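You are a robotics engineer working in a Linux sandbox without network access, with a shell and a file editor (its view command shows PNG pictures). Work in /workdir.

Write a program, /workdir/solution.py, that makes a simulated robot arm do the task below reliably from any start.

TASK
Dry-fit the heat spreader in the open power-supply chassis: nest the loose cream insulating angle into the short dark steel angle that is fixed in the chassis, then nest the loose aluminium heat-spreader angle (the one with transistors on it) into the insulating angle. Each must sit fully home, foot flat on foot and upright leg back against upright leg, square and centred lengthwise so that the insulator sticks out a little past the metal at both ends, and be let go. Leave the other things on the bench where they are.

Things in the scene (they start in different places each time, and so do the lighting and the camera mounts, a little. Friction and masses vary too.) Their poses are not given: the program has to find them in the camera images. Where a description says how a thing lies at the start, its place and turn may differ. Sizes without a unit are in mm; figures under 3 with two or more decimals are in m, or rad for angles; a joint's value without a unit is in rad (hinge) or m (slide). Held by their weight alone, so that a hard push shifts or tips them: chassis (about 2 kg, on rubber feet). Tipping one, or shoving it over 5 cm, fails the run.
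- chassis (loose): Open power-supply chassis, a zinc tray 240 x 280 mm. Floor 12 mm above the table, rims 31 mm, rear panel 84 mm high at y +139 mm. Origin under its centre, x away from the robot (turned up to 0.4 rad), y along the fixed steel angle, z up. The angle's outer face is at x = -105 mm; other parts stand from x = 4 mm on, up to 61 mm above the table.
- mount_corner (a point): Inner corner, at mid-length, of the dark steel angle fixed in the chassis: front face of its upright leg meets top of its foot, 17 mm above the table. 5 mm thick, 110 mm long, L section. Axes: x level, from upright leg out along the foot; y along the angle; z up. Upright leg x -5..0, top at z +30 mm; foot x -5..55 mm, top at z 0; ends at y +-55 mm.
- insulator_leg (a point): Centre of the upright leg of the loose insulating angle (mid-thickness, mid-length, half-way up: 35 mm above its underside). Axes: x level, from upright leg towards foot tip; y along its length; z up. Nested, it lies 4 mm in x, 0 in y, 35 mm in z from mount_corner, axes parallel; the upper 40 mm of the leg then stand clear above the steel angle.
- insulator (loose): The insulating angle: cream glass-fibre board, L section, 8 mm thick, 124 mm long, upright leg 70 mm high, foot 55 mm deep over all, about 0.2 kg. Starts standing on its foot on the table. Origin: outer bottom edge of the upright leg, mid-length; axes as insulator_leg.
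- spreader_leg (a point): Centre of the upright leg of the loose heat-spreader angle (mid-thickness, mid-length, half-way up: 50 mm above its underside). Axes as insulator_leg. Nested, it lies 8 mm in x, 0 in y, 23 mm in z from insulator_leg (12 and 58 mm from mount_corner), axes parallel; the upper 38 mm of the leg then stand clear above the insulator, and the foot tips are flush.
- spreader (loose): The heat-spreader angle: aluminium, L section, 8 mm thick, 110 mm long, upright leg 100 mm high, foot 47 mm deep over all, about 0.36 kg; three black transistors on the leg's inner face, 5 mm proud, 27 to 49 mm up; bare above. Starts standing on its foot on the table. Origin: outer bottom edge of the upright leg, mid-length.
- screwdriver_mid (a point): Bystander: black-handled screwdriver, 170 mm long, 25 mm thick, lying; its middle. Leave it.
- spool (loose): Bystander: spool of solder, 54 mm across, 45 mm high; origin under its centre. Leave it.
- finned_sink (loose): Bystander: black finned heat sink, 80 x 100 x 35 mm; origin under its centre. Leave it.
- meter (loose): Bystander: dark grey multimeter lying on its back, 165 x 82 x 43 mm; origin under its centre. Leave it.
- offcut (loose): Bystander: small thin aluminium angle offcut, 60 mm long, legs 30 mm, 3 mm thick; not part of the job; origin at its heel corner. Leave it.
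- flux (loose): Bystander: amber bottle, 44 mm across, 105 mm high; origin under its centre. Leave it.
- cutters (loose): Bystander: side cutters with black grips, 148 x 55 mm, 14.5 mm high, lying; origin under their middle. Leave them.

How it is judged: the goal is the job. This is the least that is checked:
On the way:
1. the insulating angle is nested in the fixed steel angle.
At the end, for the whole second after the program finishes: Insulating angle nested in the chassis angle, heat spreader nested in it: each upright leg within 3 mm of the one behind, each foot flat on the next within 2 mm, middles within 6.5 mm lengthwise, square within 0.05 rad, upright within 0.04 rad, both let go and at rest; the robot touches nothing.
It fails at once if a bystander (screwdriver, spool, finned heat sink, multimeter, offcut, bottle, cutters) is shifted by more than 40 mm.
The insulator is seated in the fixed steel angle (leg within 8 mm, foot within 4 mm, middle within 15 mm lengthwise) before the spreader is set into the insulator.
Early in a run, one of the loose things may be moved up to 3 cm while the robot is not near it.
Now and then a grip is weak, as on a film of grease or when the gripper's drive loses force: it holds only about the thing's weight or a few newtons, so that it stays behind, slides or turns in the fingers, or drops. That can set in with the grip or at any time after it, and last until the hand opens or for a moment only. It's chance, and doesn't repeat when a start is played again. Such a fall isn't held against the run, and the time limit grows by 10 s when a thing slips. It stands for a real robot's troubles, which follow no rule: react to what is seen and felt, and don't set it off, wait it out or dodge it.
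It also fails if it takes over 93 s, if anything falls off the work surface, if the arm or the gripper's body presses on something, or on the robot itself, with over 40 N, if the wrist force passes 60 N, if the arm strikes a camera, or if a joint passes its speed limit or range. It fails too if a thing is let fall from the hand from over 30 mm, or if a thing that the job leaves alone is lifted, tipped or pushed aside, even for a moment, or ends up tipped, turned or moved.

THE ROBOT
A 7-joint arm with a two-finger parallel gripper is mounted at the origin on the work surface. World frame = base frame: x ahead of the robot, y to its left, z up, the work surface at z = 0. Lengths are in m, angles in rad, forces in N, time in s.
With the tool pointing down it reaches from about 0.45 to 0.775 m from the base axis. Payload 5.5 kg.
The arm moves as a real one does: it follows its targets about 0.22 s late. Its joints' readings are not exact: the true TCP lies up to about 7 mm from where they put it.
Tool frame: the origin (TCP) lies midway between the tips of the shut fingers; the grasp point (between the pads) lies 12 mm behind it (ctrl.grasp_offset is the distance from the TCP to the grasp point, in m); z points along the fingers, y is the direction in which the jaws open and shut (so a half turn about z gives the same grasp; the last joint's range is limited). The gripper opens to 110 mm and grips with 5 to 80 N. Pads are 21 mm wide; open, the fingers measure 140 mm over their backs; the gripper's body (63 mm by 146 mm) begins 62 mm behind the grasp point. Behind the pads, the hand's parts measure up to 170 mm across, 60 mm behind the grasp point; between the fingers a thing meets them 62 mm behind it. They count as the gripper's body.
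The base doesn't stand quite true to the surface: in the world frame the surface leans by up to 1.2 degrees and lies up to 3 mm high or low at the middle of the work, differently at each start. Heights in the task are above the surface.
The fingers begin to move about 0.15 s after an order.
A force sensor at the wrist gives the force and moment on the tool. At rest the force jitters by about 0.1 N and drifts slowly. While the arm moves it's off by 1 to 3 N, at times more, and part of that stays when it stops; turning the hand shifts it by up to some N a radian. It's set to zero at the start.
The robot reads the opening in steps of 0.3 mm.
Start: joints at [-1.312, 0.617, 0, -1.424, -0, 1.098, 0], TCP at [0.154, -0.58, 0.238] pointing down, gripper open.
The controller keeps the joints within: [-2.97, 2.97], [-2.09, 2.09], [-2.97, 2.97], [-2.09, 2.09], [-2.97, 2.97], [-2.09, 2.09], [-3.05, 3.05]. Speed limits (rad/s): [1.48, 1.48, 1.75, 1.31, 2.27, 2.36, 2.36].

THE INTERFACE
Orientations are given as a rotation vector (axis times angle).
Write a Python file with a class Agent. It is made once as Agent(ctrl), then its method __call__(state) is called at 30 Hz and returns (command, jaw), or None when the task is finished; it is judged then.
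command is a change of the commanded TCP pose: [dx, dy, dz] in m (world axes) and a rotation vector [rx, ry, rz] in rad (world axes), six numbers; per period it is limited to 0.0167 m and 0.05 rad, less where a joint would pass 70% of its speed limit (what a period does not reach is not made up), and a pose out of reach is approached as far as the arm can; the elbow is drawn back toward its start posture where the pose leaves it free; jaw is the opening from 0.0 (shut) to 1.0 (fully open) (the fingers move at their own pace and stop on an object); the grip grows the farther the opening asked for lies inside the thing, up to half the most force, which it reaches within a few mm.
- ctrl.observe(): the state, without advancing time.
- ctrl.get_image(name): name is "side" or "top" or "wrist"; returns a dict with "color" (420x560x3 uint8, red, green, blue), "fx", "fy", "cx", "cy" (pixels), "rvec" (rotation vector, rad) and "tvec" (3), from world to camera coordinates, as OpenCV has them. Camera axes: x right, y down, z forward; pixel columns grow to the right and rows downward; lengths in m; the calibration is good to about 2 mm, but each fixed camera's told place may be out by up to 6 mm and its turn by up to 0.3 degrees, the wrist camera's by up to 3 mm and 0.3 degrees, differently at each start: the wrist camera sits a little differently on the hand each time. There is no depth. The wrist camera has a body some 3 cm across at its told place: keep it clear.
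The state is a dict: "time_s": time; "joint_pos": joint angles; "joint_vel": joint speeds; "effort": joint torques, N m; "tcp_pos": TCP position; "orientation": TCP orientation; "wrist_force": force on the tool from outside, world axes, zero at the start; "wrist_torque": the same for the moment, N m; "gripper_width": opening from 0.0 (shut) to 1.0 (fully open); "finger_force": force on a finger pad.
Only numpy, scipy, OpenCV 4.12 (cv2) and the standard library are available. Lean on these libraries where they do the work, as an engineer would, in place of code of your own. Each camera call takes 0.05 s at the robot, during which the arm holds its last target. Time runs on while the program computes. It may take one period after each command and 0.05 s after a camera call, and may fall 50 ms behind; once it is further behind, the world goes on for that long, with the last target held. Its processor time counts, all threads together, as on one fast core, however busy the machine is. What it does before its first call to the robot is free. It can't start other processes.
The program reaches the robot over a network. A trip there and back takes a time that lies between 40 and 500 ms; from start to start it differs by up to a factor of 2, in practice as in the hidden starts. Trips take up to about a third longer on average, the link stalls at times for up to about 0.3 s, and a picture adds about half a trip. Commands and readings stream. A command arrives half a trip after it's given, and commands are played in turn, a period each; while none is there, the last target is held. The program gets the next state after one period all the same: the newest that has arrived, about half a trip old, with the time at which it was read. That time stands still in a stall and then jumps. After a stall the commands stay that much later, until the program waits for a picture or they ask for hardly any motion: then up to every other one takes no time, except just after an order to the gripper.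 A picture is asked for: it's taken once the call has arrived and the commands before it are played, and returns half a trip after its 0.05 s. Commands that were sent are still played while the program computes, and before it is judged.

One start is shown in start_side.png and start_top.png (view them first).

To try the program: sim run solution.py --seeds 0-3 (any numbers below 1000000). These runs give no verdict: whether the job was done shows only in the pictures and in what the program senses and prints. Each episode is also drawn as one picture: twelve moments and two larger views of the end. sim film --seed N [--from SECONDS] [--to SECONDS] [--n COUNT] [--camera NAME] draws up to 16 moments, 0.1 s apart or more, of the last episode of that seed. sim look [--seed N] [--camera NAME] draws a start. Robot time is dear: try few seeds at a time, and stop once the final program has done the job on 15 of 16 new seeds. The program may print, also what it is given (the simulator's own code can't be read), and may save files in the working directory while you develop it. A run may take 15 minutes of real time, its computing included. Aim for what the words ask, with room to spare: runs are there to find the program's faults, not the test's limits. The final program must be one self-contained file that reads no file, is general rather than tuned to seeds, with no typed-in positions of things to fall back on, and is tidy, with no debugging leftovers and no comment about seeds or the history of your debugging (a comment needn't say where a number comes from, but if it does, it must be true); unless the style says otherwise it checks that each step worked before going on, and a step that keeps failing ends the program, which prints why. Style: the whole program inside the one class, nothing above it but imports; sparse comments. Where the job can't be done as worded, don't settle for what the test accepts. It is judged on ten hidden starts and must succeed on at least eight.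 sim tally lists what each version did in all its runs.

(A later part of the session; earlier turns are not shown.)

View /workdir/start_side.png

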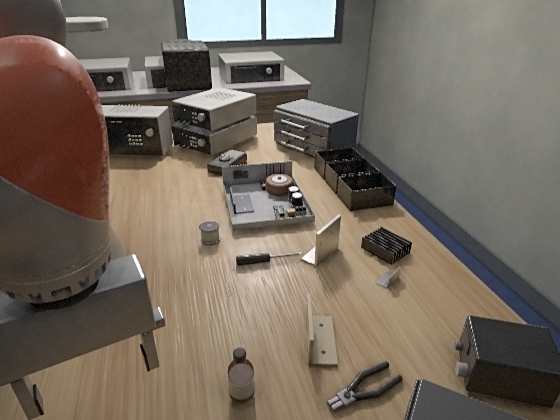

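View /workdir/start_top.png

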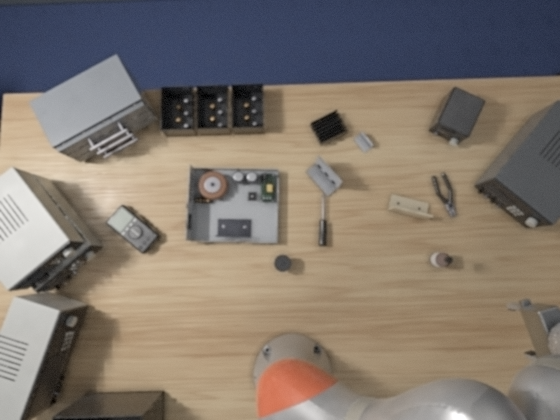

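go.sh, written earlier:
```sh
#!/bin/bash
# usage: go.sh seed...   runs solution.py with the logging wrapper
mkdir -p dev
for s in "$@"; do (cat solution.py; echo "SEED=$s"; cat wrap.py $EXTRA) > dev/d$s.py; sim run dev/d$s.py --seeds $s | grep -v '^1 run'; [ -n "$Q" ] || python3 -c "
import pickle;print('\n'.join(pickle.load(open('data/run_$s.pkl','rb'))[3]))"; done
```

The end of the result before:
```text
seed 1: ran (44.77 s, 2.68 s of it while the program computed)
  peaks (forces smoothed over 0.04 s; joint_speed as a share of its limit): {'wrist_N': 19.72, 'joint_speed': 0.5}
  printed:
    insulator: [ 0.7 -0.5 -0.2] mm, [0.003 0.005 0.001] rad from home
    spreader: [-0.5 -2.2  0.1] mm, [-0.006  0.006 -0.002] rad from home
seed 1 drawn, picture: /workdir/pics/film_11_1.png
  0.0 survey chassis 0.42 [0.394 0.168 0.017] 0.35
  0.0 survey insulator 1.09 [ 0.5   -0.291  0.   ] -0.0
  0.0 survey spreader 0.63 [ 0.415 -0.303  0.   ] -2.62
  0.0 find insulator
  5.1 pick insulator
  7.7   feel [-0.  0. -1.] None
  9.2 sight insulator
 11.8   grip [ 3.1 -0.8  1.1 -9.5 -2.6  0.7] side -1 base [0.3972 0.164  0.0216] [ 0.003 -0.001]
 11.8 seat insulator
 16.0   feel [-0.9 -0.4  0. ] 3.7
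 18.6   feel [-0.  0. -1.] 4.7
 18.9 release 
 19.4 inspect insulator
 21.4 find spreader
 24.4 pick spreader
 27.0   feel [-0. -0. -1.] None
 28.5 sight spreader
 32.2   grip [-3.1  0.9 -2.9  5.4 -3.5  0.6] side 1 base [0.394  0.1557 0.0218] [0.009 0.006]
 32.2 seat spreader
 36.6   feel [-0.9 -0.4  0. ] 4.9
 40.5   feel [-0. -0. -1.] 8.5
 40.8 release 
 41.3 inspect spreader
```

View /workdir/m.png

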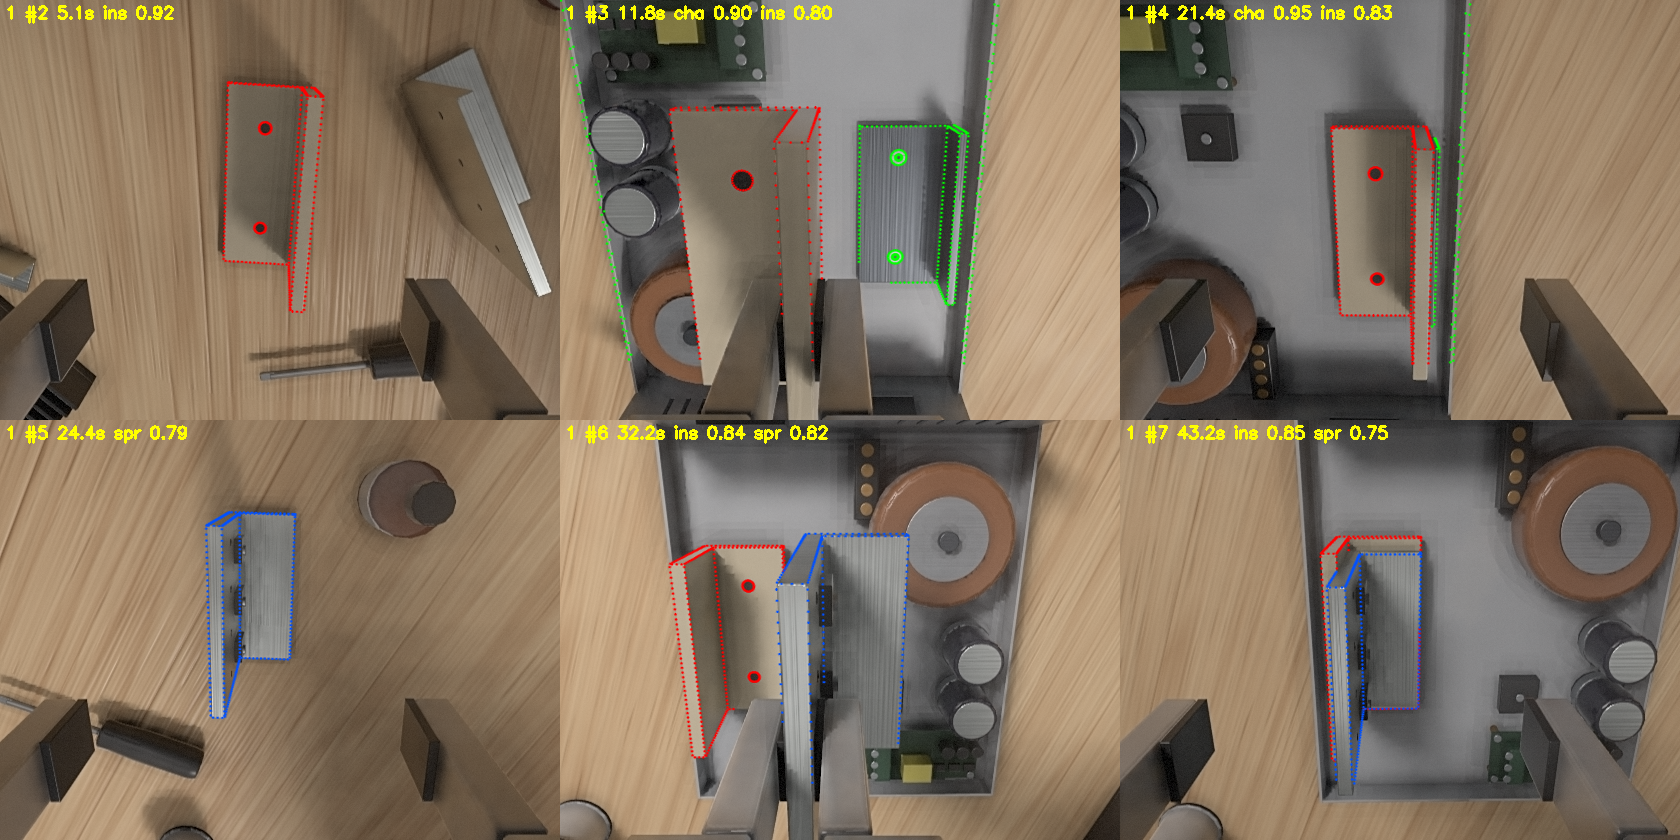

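```bash
cd /workdir; cat > tr.py <<'E'
import sys,pickle,numpy as np
np.set_printoptions(suppress=True,linewidth=200)
ims,log,fits,ev=pickle.load(open(f'data/run_{sys.argv[1]}.pkl','rb'))
a,b,k=map(float,sys.argv[2:5])
for st,T,o,tag in [l for l in log if a<=l[0]['time_s']<=b][::int(k)]:
    print('%.2f'%st['time_s'],tag,(st['tcp_pos']*1e3).round(1),((T[:3,3]-st['tcp_pos'])*1e3).round(1),'F',st['wrist_force'].round(1),st['wrist_torque'].round(2),'w %.1f ff %.1f'%(st['gripper_width']*110,st['finger_force']))
E
python3 tr.py 1 6.5 10 4; python3 tr.py 1 14 19.6 3; python3 tr.py 1 35.5 41.5 4; ./go.sh 2 3 4
```

```text
6.51 pick [ 506.4 -291.9   95.4] [ -0.2   0.1 -14.1] F [-1.1 -1.  -0.8] [-0.    0.    0.01] w 36.0 ff 0.0
6.63 pick [ 506.2 -291.8   87.3] [-0.   0.  -5.9] F [-1.2 -0.8 -0.6] [-0.   -0.    0.02] w 36.0 ff 0.0
6.78 feel [ 506.1 -291.8   83.2] [-0.   0.  -4.3] F [-1.6 -0.7 -0.3] [-0.01 -0.01  0.02] w 36.0 ff 0.0
6.91 feel [ 506.2 -291.8   82. ] [ -0.1   0.  -13.2] F [-1.4 -0.7 -0.1] [-0.   -0.01  0.01] w 36.0 ff 0.0
7.03 feel [ 506.2 -291.8   81.6] [ -0.1   0.  -22.7] F [-1.1 -0.6 -0. ] [-0.01 -0.01  0.02] w 36.0 ff 0.0
7.18 feel [ 506.2 -291.8   79.3] [ -0.2   0.1 -26.8] F [-1.7 -0.6  0.4] [-0.01  0.    0.01] w 36.0 ff 0.0
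7.30 feel [ 506.2 -291.8   73.7] [ -0.2   0.1 -26.8] F [-1.5 -1.3  0. ] [-0.   -0.    0.02] w 36.0 ff 0.0
7.44 feel [ 506.1 -291.8   64.6] [ -0.2   0.1 -22.2] F [-1.5 -0.5  0.2] [-0.01 -0.    0.02] w 36.0 ff 0.0
7.58 feel [ 506.  -291.8   57.2] [ -0.1   0.  -14.8] F [-1.5 -0.8  0. ] [-0.01 -0.01  0.01] w 36.0 ff 0.0
7.71 feel [ 506.  -291.8   50.6] [-0.1  0.  -8.2] F [-1.1 -0.8 -0.1] [-0.01 -0.    0.02] w 36.0 ff 0.0
7.84 pick [ 505.9 -291.7   45.6] [ 0.  -0.  -3.2] F [-1.6 -0.3 -0.1] [-0.   -0.01  0.02] w 36.0 ff 0.0
7.97 pick [ 505.9 -291.7   43.6] [ 0.  -0.  -1.2] F [-1.  -0.7 -0.1] [-0.   -0.    0.01] w 36.0 ff 0.0
8.11 pick [ 505.9 -291.8   42.7] [ 0.   0.  -0.4] F [-1.3 -0.8  0. ] [-0.01 -0.01  0.03] w 36.0 ff 0.0
8.24 pick [ 505.9 -291.7   42.5] [ 0.   0.  -0.1] F [-2.8 -0.2 -1.2] [0.01 0.03 0.01] w 9.7 ff 0.1
8.38 pick [ 505.9 -291.8   42.4] [ 0.   0.1 -0.1] F [-2.  -0.6  2.6] [0.02 0.19 0.01] w 7.9 ff 40.0
8.50 pick [ 505.9 -291.8   42.4] [0. 0. 2.] F [-1.8 -0.9  2.7] [-0.03  0.21  0.01] w 7.9 ff 36.5
8.64 pick [ 505.9 -291.8   42.4] [ 0.   0.  20.9] F [-2.2 -1.   2.9] [-0.06  0.25  0.01] w 7.9 ff 36.3
8.78 pick [ 505.9 -291.8   42.5] [ 0.   0.1 52.6] F [-2.  -1.2  0.9] [-0.08  0.19  0.01] w 7.9 ff 36.3
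8.91 pick [ 505.7 -291.7   44.3] [ 0.2 -0.1 83.2] F [-1.9 -0.9 -4.7] [0.01 0.03 0.03] w 7.9 ff 36.3
9.04 pick [ 505.8 -291.7   56.2] [ 0.2 -0.1 99.1] F [-1.2 -1.  -4.9] [0.   0.03 0.01] w 7.9 ff 36.3
9.18 pick [ 506.1 -291.9   79.5] [-0.2  0.1 84.3] F [-1.  -0.4 -3.6] [0.   0.04 0.02] w 7.9 ff 36.3
9.31 sight [ 506.4 -292.   108.5] [ 0.8  3.7 55.5] F [-1.  -0.6 -2.9] [-0.01  0.03  0.02] w 7.9 ff 36.3
9.43 sight [ 506.6 -292.1  133.1] [11.8 35.3 30.9] F [-1.5 -0.3 -1.1] [-0.01  0.02  0.02] w 7.9 ff 36.3
9.57 sight [ 506.4 -291.9  153.1] [26.2 88.9 10.9] F [-1.3 -0.3 -0.6] [-0.02  0.03  0.02] w 7.9 ff 36.3
9.69 sight [ 507.  -289.5  159.6] [ 34.6 141.7   4.4] F [-1.7 -3.  -1.7] [-0.19  0.11  0.02] w 7.9 ff 36.3
9.84 sight [ 514.3 -268.7  162.6] [ 30.6 175.8   1.4] F [-1.8 -4.4 -1.4] [-0.25  0.09  0.01] w 7.9 ff 36.3
9.96 sight [ 524.7 -235.   163.4] [ 18.  196.4   0.6] F [-1.7 -2.1 -2.9] [-0.13  0.02  0.02] w 7.9 ff 36.3
14.00 seat [402.9 166.6  65.5] [-0.2 -0.1 -1. ] F [ 0.4  0.3 -2.9] [-0.02  0.02 -0.01] w 7.9 ff 36.3
14.10 seat [402.8 166.5  65. ] [-0.1 -0.  -0.4] F [ 0.2  0.5 -2.6] [-0.03  0.01 -0.  ] w 7.9 ff 36.3
14.21 seat [402.7 166.5  64.7] [ 0.   0.  -0.2] F [ 0.4  0.4 -2.5] [-0.02  0.02 -0.01] w 7.9 ff 36.3
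14.30 feel [402.6 166.5  64.6] [-0.1 -0.  -0. ] F [ 0.5  0.4 -2.6] [-0.02  0.01 -0.01] w 7.9 ff 36.3
14.41 feel [402.6 166.5  64.5] [-0.5 -0.2 -0. ] F [ 0.3  0.4 -2.8] [-0.03  0.02 -0.01] w 7.9 ff 36.3
14.51 feel [402.6 166.5  64.5] [-0.9 -0.3  0. ] F [ 0.5  0.5 -2.7] [-0.03  0.01 -0.01] w 7.9 ff 36.3
14.60 feel [402.6 166.5  64.5] [-1.3 -0.5  0. ] F [ 0.5  0.4 -2.7] [-0.01  0.01 -0.  ] w 7.9 ff 36.3
14.70 feel [402.5 166.4  64.5] [-1.3 -0.5  0.1] F [ 0.7  0.4 -2.6] [-0.03  0.   -0.01] w 7.9 ff 36.3
14.80 feel [402.3 166.4  64.5] [-1.3 -0.5  0. ] F [ 0.4  0.4 -2.8] [-0.02  0.01 -0.01] w 7.9 ff 36.3
14.90 feel [401.9 166.2  64.5] [-1.3 -0.5  0. ] F [ 0.5  0.4 -2.7] [-0.02  0.01 -0.01] w 7.9 ff 36.3
14.99 feel [401.6 166.1  64.5] [-1.3 -0.5  0. ] F [ 0.4  0.5 -2.6] [-0.03  0.02 -0.01] w 7.9 ff 36.3
15.09 feel [401.4 166.   64.5] [-1.4 -0.5  0. ] F [ 0.4  0.2 -2.4] [-0.03  0.01 -0.01] w 7.9 ff 36.3
15.20 feel [401.  165.9  64.5] [-1.3 -0.5  0.1] F [ 0.5  0.2 -2.8] [-0.03  0.01 -0.01] w 7.9 ff 36.3
15.30 feel [400.8 165.8  64.5] [-1.3 -0.5  0. ] F [ 0.2  0.4 -2.9] [-0.02  0.02 -0.  ] w 7.9 ff 36.3
15.40 feel [400.4 165.7  64.5] [-1.3 -0.5  0. ] F [ 0.6  0.3 -2.7] [-0.02  0.01 -0.01] w 7.9 ff 36.3
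15.50 feel [400.2 165.5  64.5] [-1.4 -0.5  0. ] F [ 0.5  0.2 -2.8] [-0.03  0.01 -0.01] w 7.9 ff 36.3
15.53 feel [400.1 165.5  64.5] [-1.3 -0.5  0. ] F [ 0.4  0.4 -2.7] [-0.03  0.02 -0.01] w 7.9 ff 36.3
15.70 feel [399.6 165.3  64.5] [-1.3 -0.4  0.1] F [ 0.4  0.  -2.9] [-0.02  0.01 -0.01] w 7.9 ff 36.3
15.81 feel [399.3 165.2  64.5] [-1.3 -0.5  0. ] F [ 1.1  0.7 -2.8] [ 0.02 -0.11 -0.04] w 7.9 ff 36.3
15.90 feel [399.2 165.2  64.5] [-1.3 -0.5  0. ] F [ 2.6  1.1 -3.1] [ 0.14 -0.45 -0.05] w 7.9 ff 36.3
16.00 seat [399.1 165.2  64.6] [ 0.1  0.  -0. ] F [ 4.3  1.6 -3.6] [ 0.27 -0.83 -0.06] w 7.9 ff 36.3
16.09 seat [399.1 165.1  64.6] [ 0.2  0.1 -0.1] F [ 6.1  2.3 -3.7] [ 0.43 -1.26 -0.06] w 7.9 ff 36.3
16.20 seat [399.  165.1  64.7] [ 0.2  0.1 -0.2] F [ 8.1  3.2 -3.5] [ 0.6  -1.72 -0.07] w 7.9 ff 36.3
16.30 seat [399.  165.1  64.7] [ 0.3  0.1 -0.1] F [ 5.2  2.2 -1.8] [ 0.37 -1.03 -0.06] w 7.9 ff 36.3
16.40 seat [399.1 165.1  64.6] [ 0.2  0.1 -0.1] F [ 3.   1.2 -2.3] [ 0.19 -0.52 -0.06] w 7.9 ff 36.3
16.50 seat [399.1 165.2  64.5] [ 0.1  0.1 -0. ] F [ 1.6  0.7 -2.4] [ 0.07 -0.25 -0.05] w 7.9 ff 36.3
16.60 seat [399.2 165.2  64.5] [0.1 0.  0. ] F [ 1.   0.5 -2.7] [ 0.04 -0.11 -0.03] w 7.9 ff 36.3
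16.68 feel [399.2 165.2  64.5] [ 0.1  0.  -0.1] F [ 0.7  0.5 -2.7] [ 0.02 -0.06 -0.03] w 7.9 ff 36.3
16.81 feel [399.2 165.2  64.5] [ 0.1  0.  -0.6] F [ 0.5  0.6 -2.6] [-0.   -0.03 -0.01] w 7.9 ff 36.3
16.90 feel [399.2 165.2  64.5] [ 0.1  0.  -1. ] F [ 0.6  0.4 -2.8] [-0.01 -0.01 -0.02] w 7.9 ff 36.3
17.00 feel [399.2 165.2  64.5] [ 0.1  0.  -1.5] F [ 0.5  0.4 -2.5] [-0.01 -0.01 -0.01] w 7.9 ff 36.3
17.07 feel [399.2 165.2  64.4] [ 0.   0.1 -1.5] F [ 0.6  0.2 -2.8] [-0.01 -0.05 -0.02] w 7.9 ff 36.3
17.21 feel [399.2 165.2  64.1] [ 0.1  0.  -1.5] F [ 0.6  0.7 -2.6] [ 0.01 -0.05 -0.03] w 7.9 ff 36.3
17.30 feel [399.2 165.2  63.8] [ 0.   0.  -1.5] F [ 0.6  0.6 -2.6] [ 0.01 -0.07 -0.03] w 7.9 ff 36.3
17.40 feel [399.2 165.2  63.4] [ 0.  -0.  -1.5] F [ 0.8  0.4 -2.6] [ 0.01 -0.07 -0.03] w 7.9 ff 36.3
17.51 feel [399.2 165.2  63.1] [ 0.   0.  -1.5] F [ 0.8  0.5 -2.9] [ 0.01 -0.07 -0.03] w 7.9 ff 36.3
17.61 feel [399.2 165.2  62.8] [-0.   0.  -1.5] F [ 0.6  0.6 -2.5] [ 0.01 -0.07 -0.03] w 7.9 ff 36.3
17.71 feel [399.2 165.2  62.5] [ 0.   0.  -1.5] F [ 0.8  0.6 -2.8] [ 0.   -0.08 -0.03] w 7.9 ff 36.3
17.80 feel [399.2 165.2  62.2] [ 0.   0.  -1.5] F [ 0.7  0.6 -2.7] [ 0.01 -0.07 -0.04] w 7.9 ff 36.3
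17.90 feel [399.2 165.2  61.9] [ 0.   0.  -1.5] F [ 0.9  0.7 -2.7] [ 0.01 -0.08 -0.02] w 7.9 ff 36.3
18.00 feel [399.2 165.2  61.6] [ 0.   0.  -1.5] F [ 0.8  0.6 -2.5] [ 0.01 -0.07 -0.03] w 7.9 ff 36.3
18.11 feel [399.2 165.2  61.2] [ 0.   0.  -1.5] F [ 1.   0.7 -2.6] [ 0.01 -0.07 -0.03] w 7.9 ff 36.3
18.19 feel [399.2 165.2  61. ] [ 0.   0.  -1.5] F [ 0.9  0.5 -2.4] [ 0.02 -0.08 -0.03] w 7.9 ff 36.3
18.30 feel [399.2 165.2  60.6] [ 0.   0.  -1.5] F [ 0.9  0.6 -2.6] [ 0.01 -0.08 -0.03] w 7.9 ff 36.3
18.40 feel [399.2 165.2  60.3] [ 0.   0.  -1.5] F [ 1.1  0.4 -2.6] [ 0.01 -0.08 -0.03] w 7.9 ff 36.3
18.50 feel [399.2 165.2  60. ] [ 0.   0.  -1.5] F [ 0.7  0.5 -2.4] [ 0.01 -0.08 -0.03] w 7.9 ff 36.3
18.60 feel [399.3 165.2  59.8] [-0.  0.  0.] F [-0.1  0.4  3.6] [-0.03  0.12 -0.02] w 7.9 ff 36.3
18.68 seat [399.2 165.2  59.5] [0.  0.  0.3] F [0.1 0.1 3.7] [-0.05  0.14 -0.02] w 7.9 ff 36.3
18.80 seat [399.2 165.2  59.2] [-0.   0.   0.6] F [0.  0.1 3.4] [-0.06  0.14 -0.02] w 7.9 ff 36.3
18.89 seat [399.3 165.3  58.9] [-0.  -0.   0.9] F [0.1 0.1 3.3] [-0.05  0.12 -0.02] w 7.9 ff 36.3
19.00 release [399.2 165.2  59.1] [0.1 0.  0.7] F [ 0.7  0.4 -2.8] [-0.   -0.05 -0.02] w 7.9 ff 36.3
19.10 release [399.2 165.2  59.4] [0.1 0.  0.4] F [ 0.7  0.5 -2.7] [-0.   -0.04 -0.02] w 7.9 ff 36.3
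19.20 release [399.2 165.2  59.6] [0.  0.  0.2] F [ 0.6  0.3 -2.6] [-0.   -0.04 -0.02] w 7.9 ff 36.3
19.31 release [399.2 165.2  59.7] [0.1 0.  0.1] F [ 0.9  0.2 -2.5] [-0.01 -0.04 -0.03] w 7.9 ff 36.3
19.40 inspect [399.2 165.2  59.8] [0.  0.  0.1] F [ 0.6  0.2 -0.1] [-0.02 -0.03 -0.01] w 24.2 ff 0.0
19.49 inspect [399.3 165.2  59.8] [-0.   0.   4.4] F [0.7 0.2 0.1] [-0.01 -0.02 -0.01] w 34.2 ff 0.0
19.60 inspect [399.2 165.2  59.8] [ 0.   0.  19.8] F [0.5 0.2 0. ] [-0.02 -0.03 -0.01] w 35.7 ff 0.0
35.51 feel [412.3 162.3 108.4] [-1.3 -0.5  0.1] F [-6.3  7.4 -3.6] [ 0.04  0.03 -0.1 ] w 7.9 ff 40.0
35.63 feel [411.9 162.2 108.4] [-1.3 -0.5  0.1] F [-6.1  7.4 -3.8] [ 0.04  0.04 -0.09] w 7.9 ff 40.0
35.77 feel [411.5 162.  108.4] [-1.3 -0.5  0.1] F [-6.3  7.6 -3.8] [ 0.03  0.03 -0.1 ] w 7.9 ff 40.0
35.91 feel [411.1 161.9 108.4] [-1.3 -0.5  0.1] F [-6.4  7.6 -3.5] [ 0.03  0.02 -0.1 ] w 7.9 ff 40.0
36.05 feel [410.7 161.7 108.4] [-1.3 -0.5  0.1] F [-6.3  7.6 -3.7] [ 0.04  0.03 -0.09] w 7.9 ff 40.0
36.17 feel [410.3 161.6 108.4] [-1.3 -0.5  0.1] F [-6.3  7.5 -3.7] [ 0.03  0.03 -0.09] w 7.9 ff 40.0
36.32 feel [409.9 161.5 108.4] [-1.3 -0.5  0.1] F [-5.8  7.7 -3.9] [ 0.07 -0.06 -0.1 ] w 7.9 ff 40.0
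36.44 feel [409.6 161.3 108.5] [-1.3 -0.5  0.1] F [-5.6  7.8 -3.8] [ 0.11 -0.18 -0.14] w 7.9 ff 40.0
36.58 feel [409.4 161.3 108.5] [-1.3 -0.5  0. ] F [-3.5  8.5 -4.1] [ 0.28 -0.66 -0.19] w 7.9 ff 40.0
36.72 seat [409.2 161.2 108.5] [ 0.3  0.1 -0. ] F [-1.7  9.2 -4.8] [ 0.47 -1.15 -0.19] w 7.9 ff 40.0
36.84 seat [409.  161.1 108.6] [ 0.4  0.2 -0.1] F [-0.2  9.9 -5. ] [ 0.63 -1.53 -0.18] w 7.9 ff 40.0
36.98 seat [409.1 161.2 108.6] [ 0.4  0.1 -0.1] F [-1.4  9.6 -4.3] [ 0.57 -1.22 -0.19] w 7.9 ff 40.0
37.10 seat [409.3 161.2 108.6] [ 0.1  0.  -0. ] F [-3.6  8.7 -3.2] [ 0.34 -0.6  -0.19] w 7.9 ff 40.0
37.24 seat [409.4 161.3 108.5] [0.1 0.  0. ] F [-4.6  8.3 -3.4] [ 0.24 -0.36 -0.18] w 7.9 ff 40.0
37.38 feel [409.4 161.3 108.5] [ 0.  -0.  -0.3] F [-4.9  8.4 -3.7] [ 0.22 -0.28 -0.15] w 7.9 ff 40.0
37.52 feel [409.5 161.3 108.5] [-0.  -0.  -0.9] F [-5.2  8.1 -3.6] [ 0.21 -0.26 -0.15] w 7.9 ff 40.0
37.65 feel [409.5 161.3 108.5] [-0.  -0.  -1.4] F [-4.9  8.  -3.5] [ 0.16 -0.26 -0.15] w 7.9 ff 40.0
37.77 feel [409.5 161.3 108.3] [-0.1  0.  -1.5] F [-4.8  7.8 -3.6] [ 0.16 -0.31 -0.16] w 7.9 ff 40.0
37.91 feel [409.5 161.3 107.9] [-0.1 -0.  -1.5] F [-4.7  8.2 -3.4] [ 0.18 -0.3  -0.16] w 7.9 ff 40.0
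38.02 feel [409.5 161.3 107.4] [-0.1 -0.  -1.5] F [-4.9  8.  -3.5] [ 0.18 -0.33 -0.16] w 7.9 ff 40.0
38.18 feel [409.5 161.3 107. ] [-0.1 -0.1 -1.5] F [-4.6  8.2 -3.7] [ 0.18 -0.32 -0.16] w 7.9 ff 40.0
38.30 feel [409.5 161.3 106.6] [-0.1 -0.1 -1.5] F [-4.8  8.1 -3.4] [ 0.18 -0.31 -0.16] w 7.9 ff 40.0
38.45 feel [409.5 161.3 106.1] [-0.1 -0.  -1.5] F [-4.7  8.2 -3.4] [ 0.19 -0.33 -0.16] w 7.9 ff 40.0
38.58 feel [409.5 161.3 105.8] [-0.1 -0.  -1.5] F [-4.5  8.2 -3.4] [ 0.18 -0.32 -0.16] w 7.9 ff 40.0
38.72 feel [409.5 161.3 105.3] [-0.1 -0.  -1.5] F [-4.7  8.2 -3.2] [ 0.19 -0.33 -0.16] w 7.9 ff 40.0
38.83 feel [409.5 161.3 104.9] [-0.1 -0.  -1.5] F [-4.6  8.1 -3.4] [ 0.18 -0.33 -0.17] w 7.9 ff 40.0
38.95 feel [409.5 161.3 104.6] [-0.1 -0.  -1.5] F [-4.8  8.2 -3.4] [ 0.18 -0.33 -0.16] w 7.9 ff 40.0
39.11 feel [409.5 161.3 104.1] [-0.1 -0.  -1.5] F [-4.6  8.2 -3.3] [ 0.18 -0.33 -0.16] w 7.9 ff 40.0
39.23 feel [409.5 161.3 103.7] [-0.1 -0.  -1.5] F [-4.7  8.3 -3.5] [ 0.18 -0.33 -0.16] w 7.9 ff 40.0
39.37 feel [409.5 161.3 103.3] [-0.1 -0.  -1.5] F [-4.6  8.1 -3.3] [ 0.19 -0.33 -0.17] w 7.9 ff 40.0
39.51 feel [409.5 161.3 102.8] [-0.1 -0.  -1.5] F [-4.7  8.  -3.4] [ 0.18 -0.34 -0.17] w 7.9 ff 40.0
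39.64 feel [409.5 161.3 102.5] [-0.1 -0.  -1.5] F [-4.6  8.1 -3.4] [ 0.19 -0.33 -0.17] w 7.9 ff 40.0
39.77 feel [409.4 161.3 102. ] [-0.1 -0.  -1.5] F [-4.7  8.3 -3.2] [ 0.19 -0.34 -0.16] w 7.9 ff 40.0
39.85 feel [409.5 161.3 101.8] [-0.1 -0.  -1.5] F [-4.7  8.3 -3.6] [ 0.19 -0.34 -0.17] w 7.9 ff 40.0
40.03 feel [409.4 161.3 101.2] [-0.1 -0.  -1.3] F [-4.4  8.1 -3.4] [ 0.19 -0.35 -0.16] w 7.9 ff 40.0
40.17 feel [409.5 161.3 100.9] [-0.1 -0.  -1.5] F [-4.8  8.3 -3.4] [ 0.19 -0.34 -0.17] w 7.9 ff 40.0
40.31 feel [409.4 161.3 100.5] [-0.1 -0.  -1.5] F [-4.6  8.3 -3.3] [ 0.19 -0.34 -0.16] w 7.9 ff 40.0
40.42 feel [409.5 161.3 100.2] [-0.1 -0.  -1.5] F [-4.5  7.9 -1.8] [ 0.2  -0.32 -0.17] w 7.9 ff 40.0
40.57 seat [409.6 161.3  99.8] [-0.2 -0.   0.2] F [-5.3  6.2  7.6] [ 0.2  -0.04 -0.13] w 7.9 ff 40.0
40.71 seat [409.7 161.2  99.5] [-0.3 -0.   0.5] F [-5.8  4.3 17.3] [ 0.02  0.21 -0.09] w 7.9 ff 40.0
40.84 release [409.7 161.2  99.6] [-0.3  0.   0.4] F [-6.   6.2 10.7] [ 0.26  0.18 -0.08] w 7.9 ff 40.0
40.97 release [409.5 161.3  99.8] [-0.2 -0.1  0.2] F [-5.5  8.5  1.7] [ 0.52 -0.04 -0.15] w 7.9 ff 40.0
41.12 release [409.5 161.3  99.9] [-0.1 -0.   0.1] F [-4.8  8.6 -1.3] [ 0.4  -0.18 -0.16] w 7.9 ff 40.0
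41.23 release [409.4 161.3 100. ] [-0. -0.  0.] F [-6.2  7.4  0.2] [ 0.05  0.01 -0.1 ] w 12.7 ff 0.0
41.37 inspect [409.4 161.2 100. ] [0.  0.  4.7] F [-6.1  7.5  0.4] [ 0.05  0.01 -0.1 ] w 34.5 ff 0.0
seed 2: ran (42.69 s, 2.04 s of it while the program computed)
  peaks (forces smoothed over 0.04 s; joint_speed as a share of its limit): {'wrist_N': 19.83, 'joint_speed': 0.48}
  printed:
    insulator: [ 0.8  0.5 -0. ] mm, [-0.002 -0.008 -0.002] rad from home
    spreader: [-0.7 -0.6  3.9] mm, [0.    0.009 0.001] rad from home
seed 2 drawn, picture: /workdir/pics/film_12_2.png
  0.0 survey chassis 0.36 [0.478 0.312 0.017] -0.35
  0.0 survey insulator 0.67 [ 0.537 -0.129  0.   ] -0.26
  0.0 survey spreader 0.6 [ 0.372 -0.307  0.   ] -0.92
  0.0 find insulator
  5.1 pick insulator
  7.7   feel [ 0.  0. -1.] None
  9.2 sight insulator
 11.7   grip [-0.1  1.2  0.3 10.8 -4.7  0.2] side 1 base [0.4755 0.3109 0.0228] [-0.002 -0.014]
 11.7 seat insulator
 15.5   feel [-0.9  0.3  0. ] 3.8
 18.1   feel [ 0.  0. -1.] 4.8
 18.4 release 
 18.8 inspect insulator
 20.8 find spreader
 23.9 pick spreader
 26.6   feel [ 0.  0. -1.] None
 28.1 sight spreader
 31.4   grip [-0.4 -0.3  2.5  0.9 -2.4  0.7] side 1 base [0.4763 0.3102 0.0231] [-0.011 -0.012]
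 31.4 seat spreader
 36.0   feel [-0.9  0.3 -0. ] 5.3
 38.6   feel [ 0.  0. -1.] 4.8
 38.9 release 
 39.3 inspect spreader
seed 3: ran (41.55 s, 2.06 s of it while the program computed)
  peaks (forces smoothed over 0.04 s; joint_speed as a share of its limit): {'wrist_N': 17.94, 'joint_speed': 0.44}
  printed:
    insulator: [ 0.4 -2.7  1.8] mm, [ 0.002 -0.001  0.003] rad from home
    spreader: [-0.  -1.5 -3.1] mm, [ 0.007 -0.008  0.   ] rad from home
seed 3 drawn, picture: /workdir/pics/film_13_3.png
  0.0 survey chassis 0.43 [0.44  0.2   0.017] 0.05
  0.0 survey insulator 1.0 [ 0.579 -0.315  0.   ] -0.26
  0.0 survey spreader 0.68 [ 0.507 -0.339  0.   ] 2.36
  0.0 find insulator
  4.2 pick insulator
  6.6   feel [ 0.  0. -1.] None
  8.1 sight insulator
 10.6   grip [ 1.1 -0.2 -0.3 -5.4 -2.8 -0.6] side -1 base [0.4449 0.2042 0.0191] [-0.013  0.009]
 10.6 seat insulator
 14.8   feel [-1.  -0.1 -0. ] 4.6
 17.5   feel [ 0. -0. -1.] 6.0
 17.8 release 
 18.2 inspect insulator
 20.0 find spreader
 22.7 pick spreader
 25.2   feel [ 0.  0. -1.] None
 26.7 sight spreader
 30.9   grip [-0.7  0.2 -0.6  4.7 -0.6  2.7] side 1 base [0.4431 0.2004 0.0181] [-0.016  0.008]
 30.9 seat spreader
 34.7   feel [-1.  -0.1 -0. ] 4.4
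 37.6   feel [ 0. -0. -1.] 6.8
 37.9 release 
 38.2 inspect spreader
seed 4: ran (26.68 s, 1.88 s of it while the program computed)
  peaks (forces smoothed over 0.04 s; joint_speed as a share of its limit): {'wrist_N': 14.07, 'joint_speed': 0.47}
  printed:
    insulator: [-0.3 10.7 -0.1] mm, [-0.005  0.004  0.006] rad from home
    Stopping: the spreader is not where it was seen.
seed 4 drawn, picture: /workdir/pics/film_14_4.png
  0.0 survey chassis 0.28 [0.52  0.216 0.017] -0.35
  0.0 survey insulator 0.76 [ 0.579 -0.195  0.   ] -0.26
  0.0 survey spreader 0.53 [0.594 0.302 0.   ] 1.44
  0.0 find insulator
  5.0 pick insulator
  7.7   feel [-0. -0. -1.] None
  9.2 sight insulator
 11.5   grip [  1.2  -0.8  -1.5 -63.6  -2.6  -0.4] side -1 base [0.5211 0.2123 0.0216] [0.008 0.005]
 11.5 seat insulator
 15.9   feel [-0.9  0.3  0. ] 4.4
 18.9   feel [-0. -0. -1.] 5.9
 19.2 release 
 19.6 inspect insulator
 21.6 find spreader
 25.1 SETBACK find the spreader is not where it was seen
```

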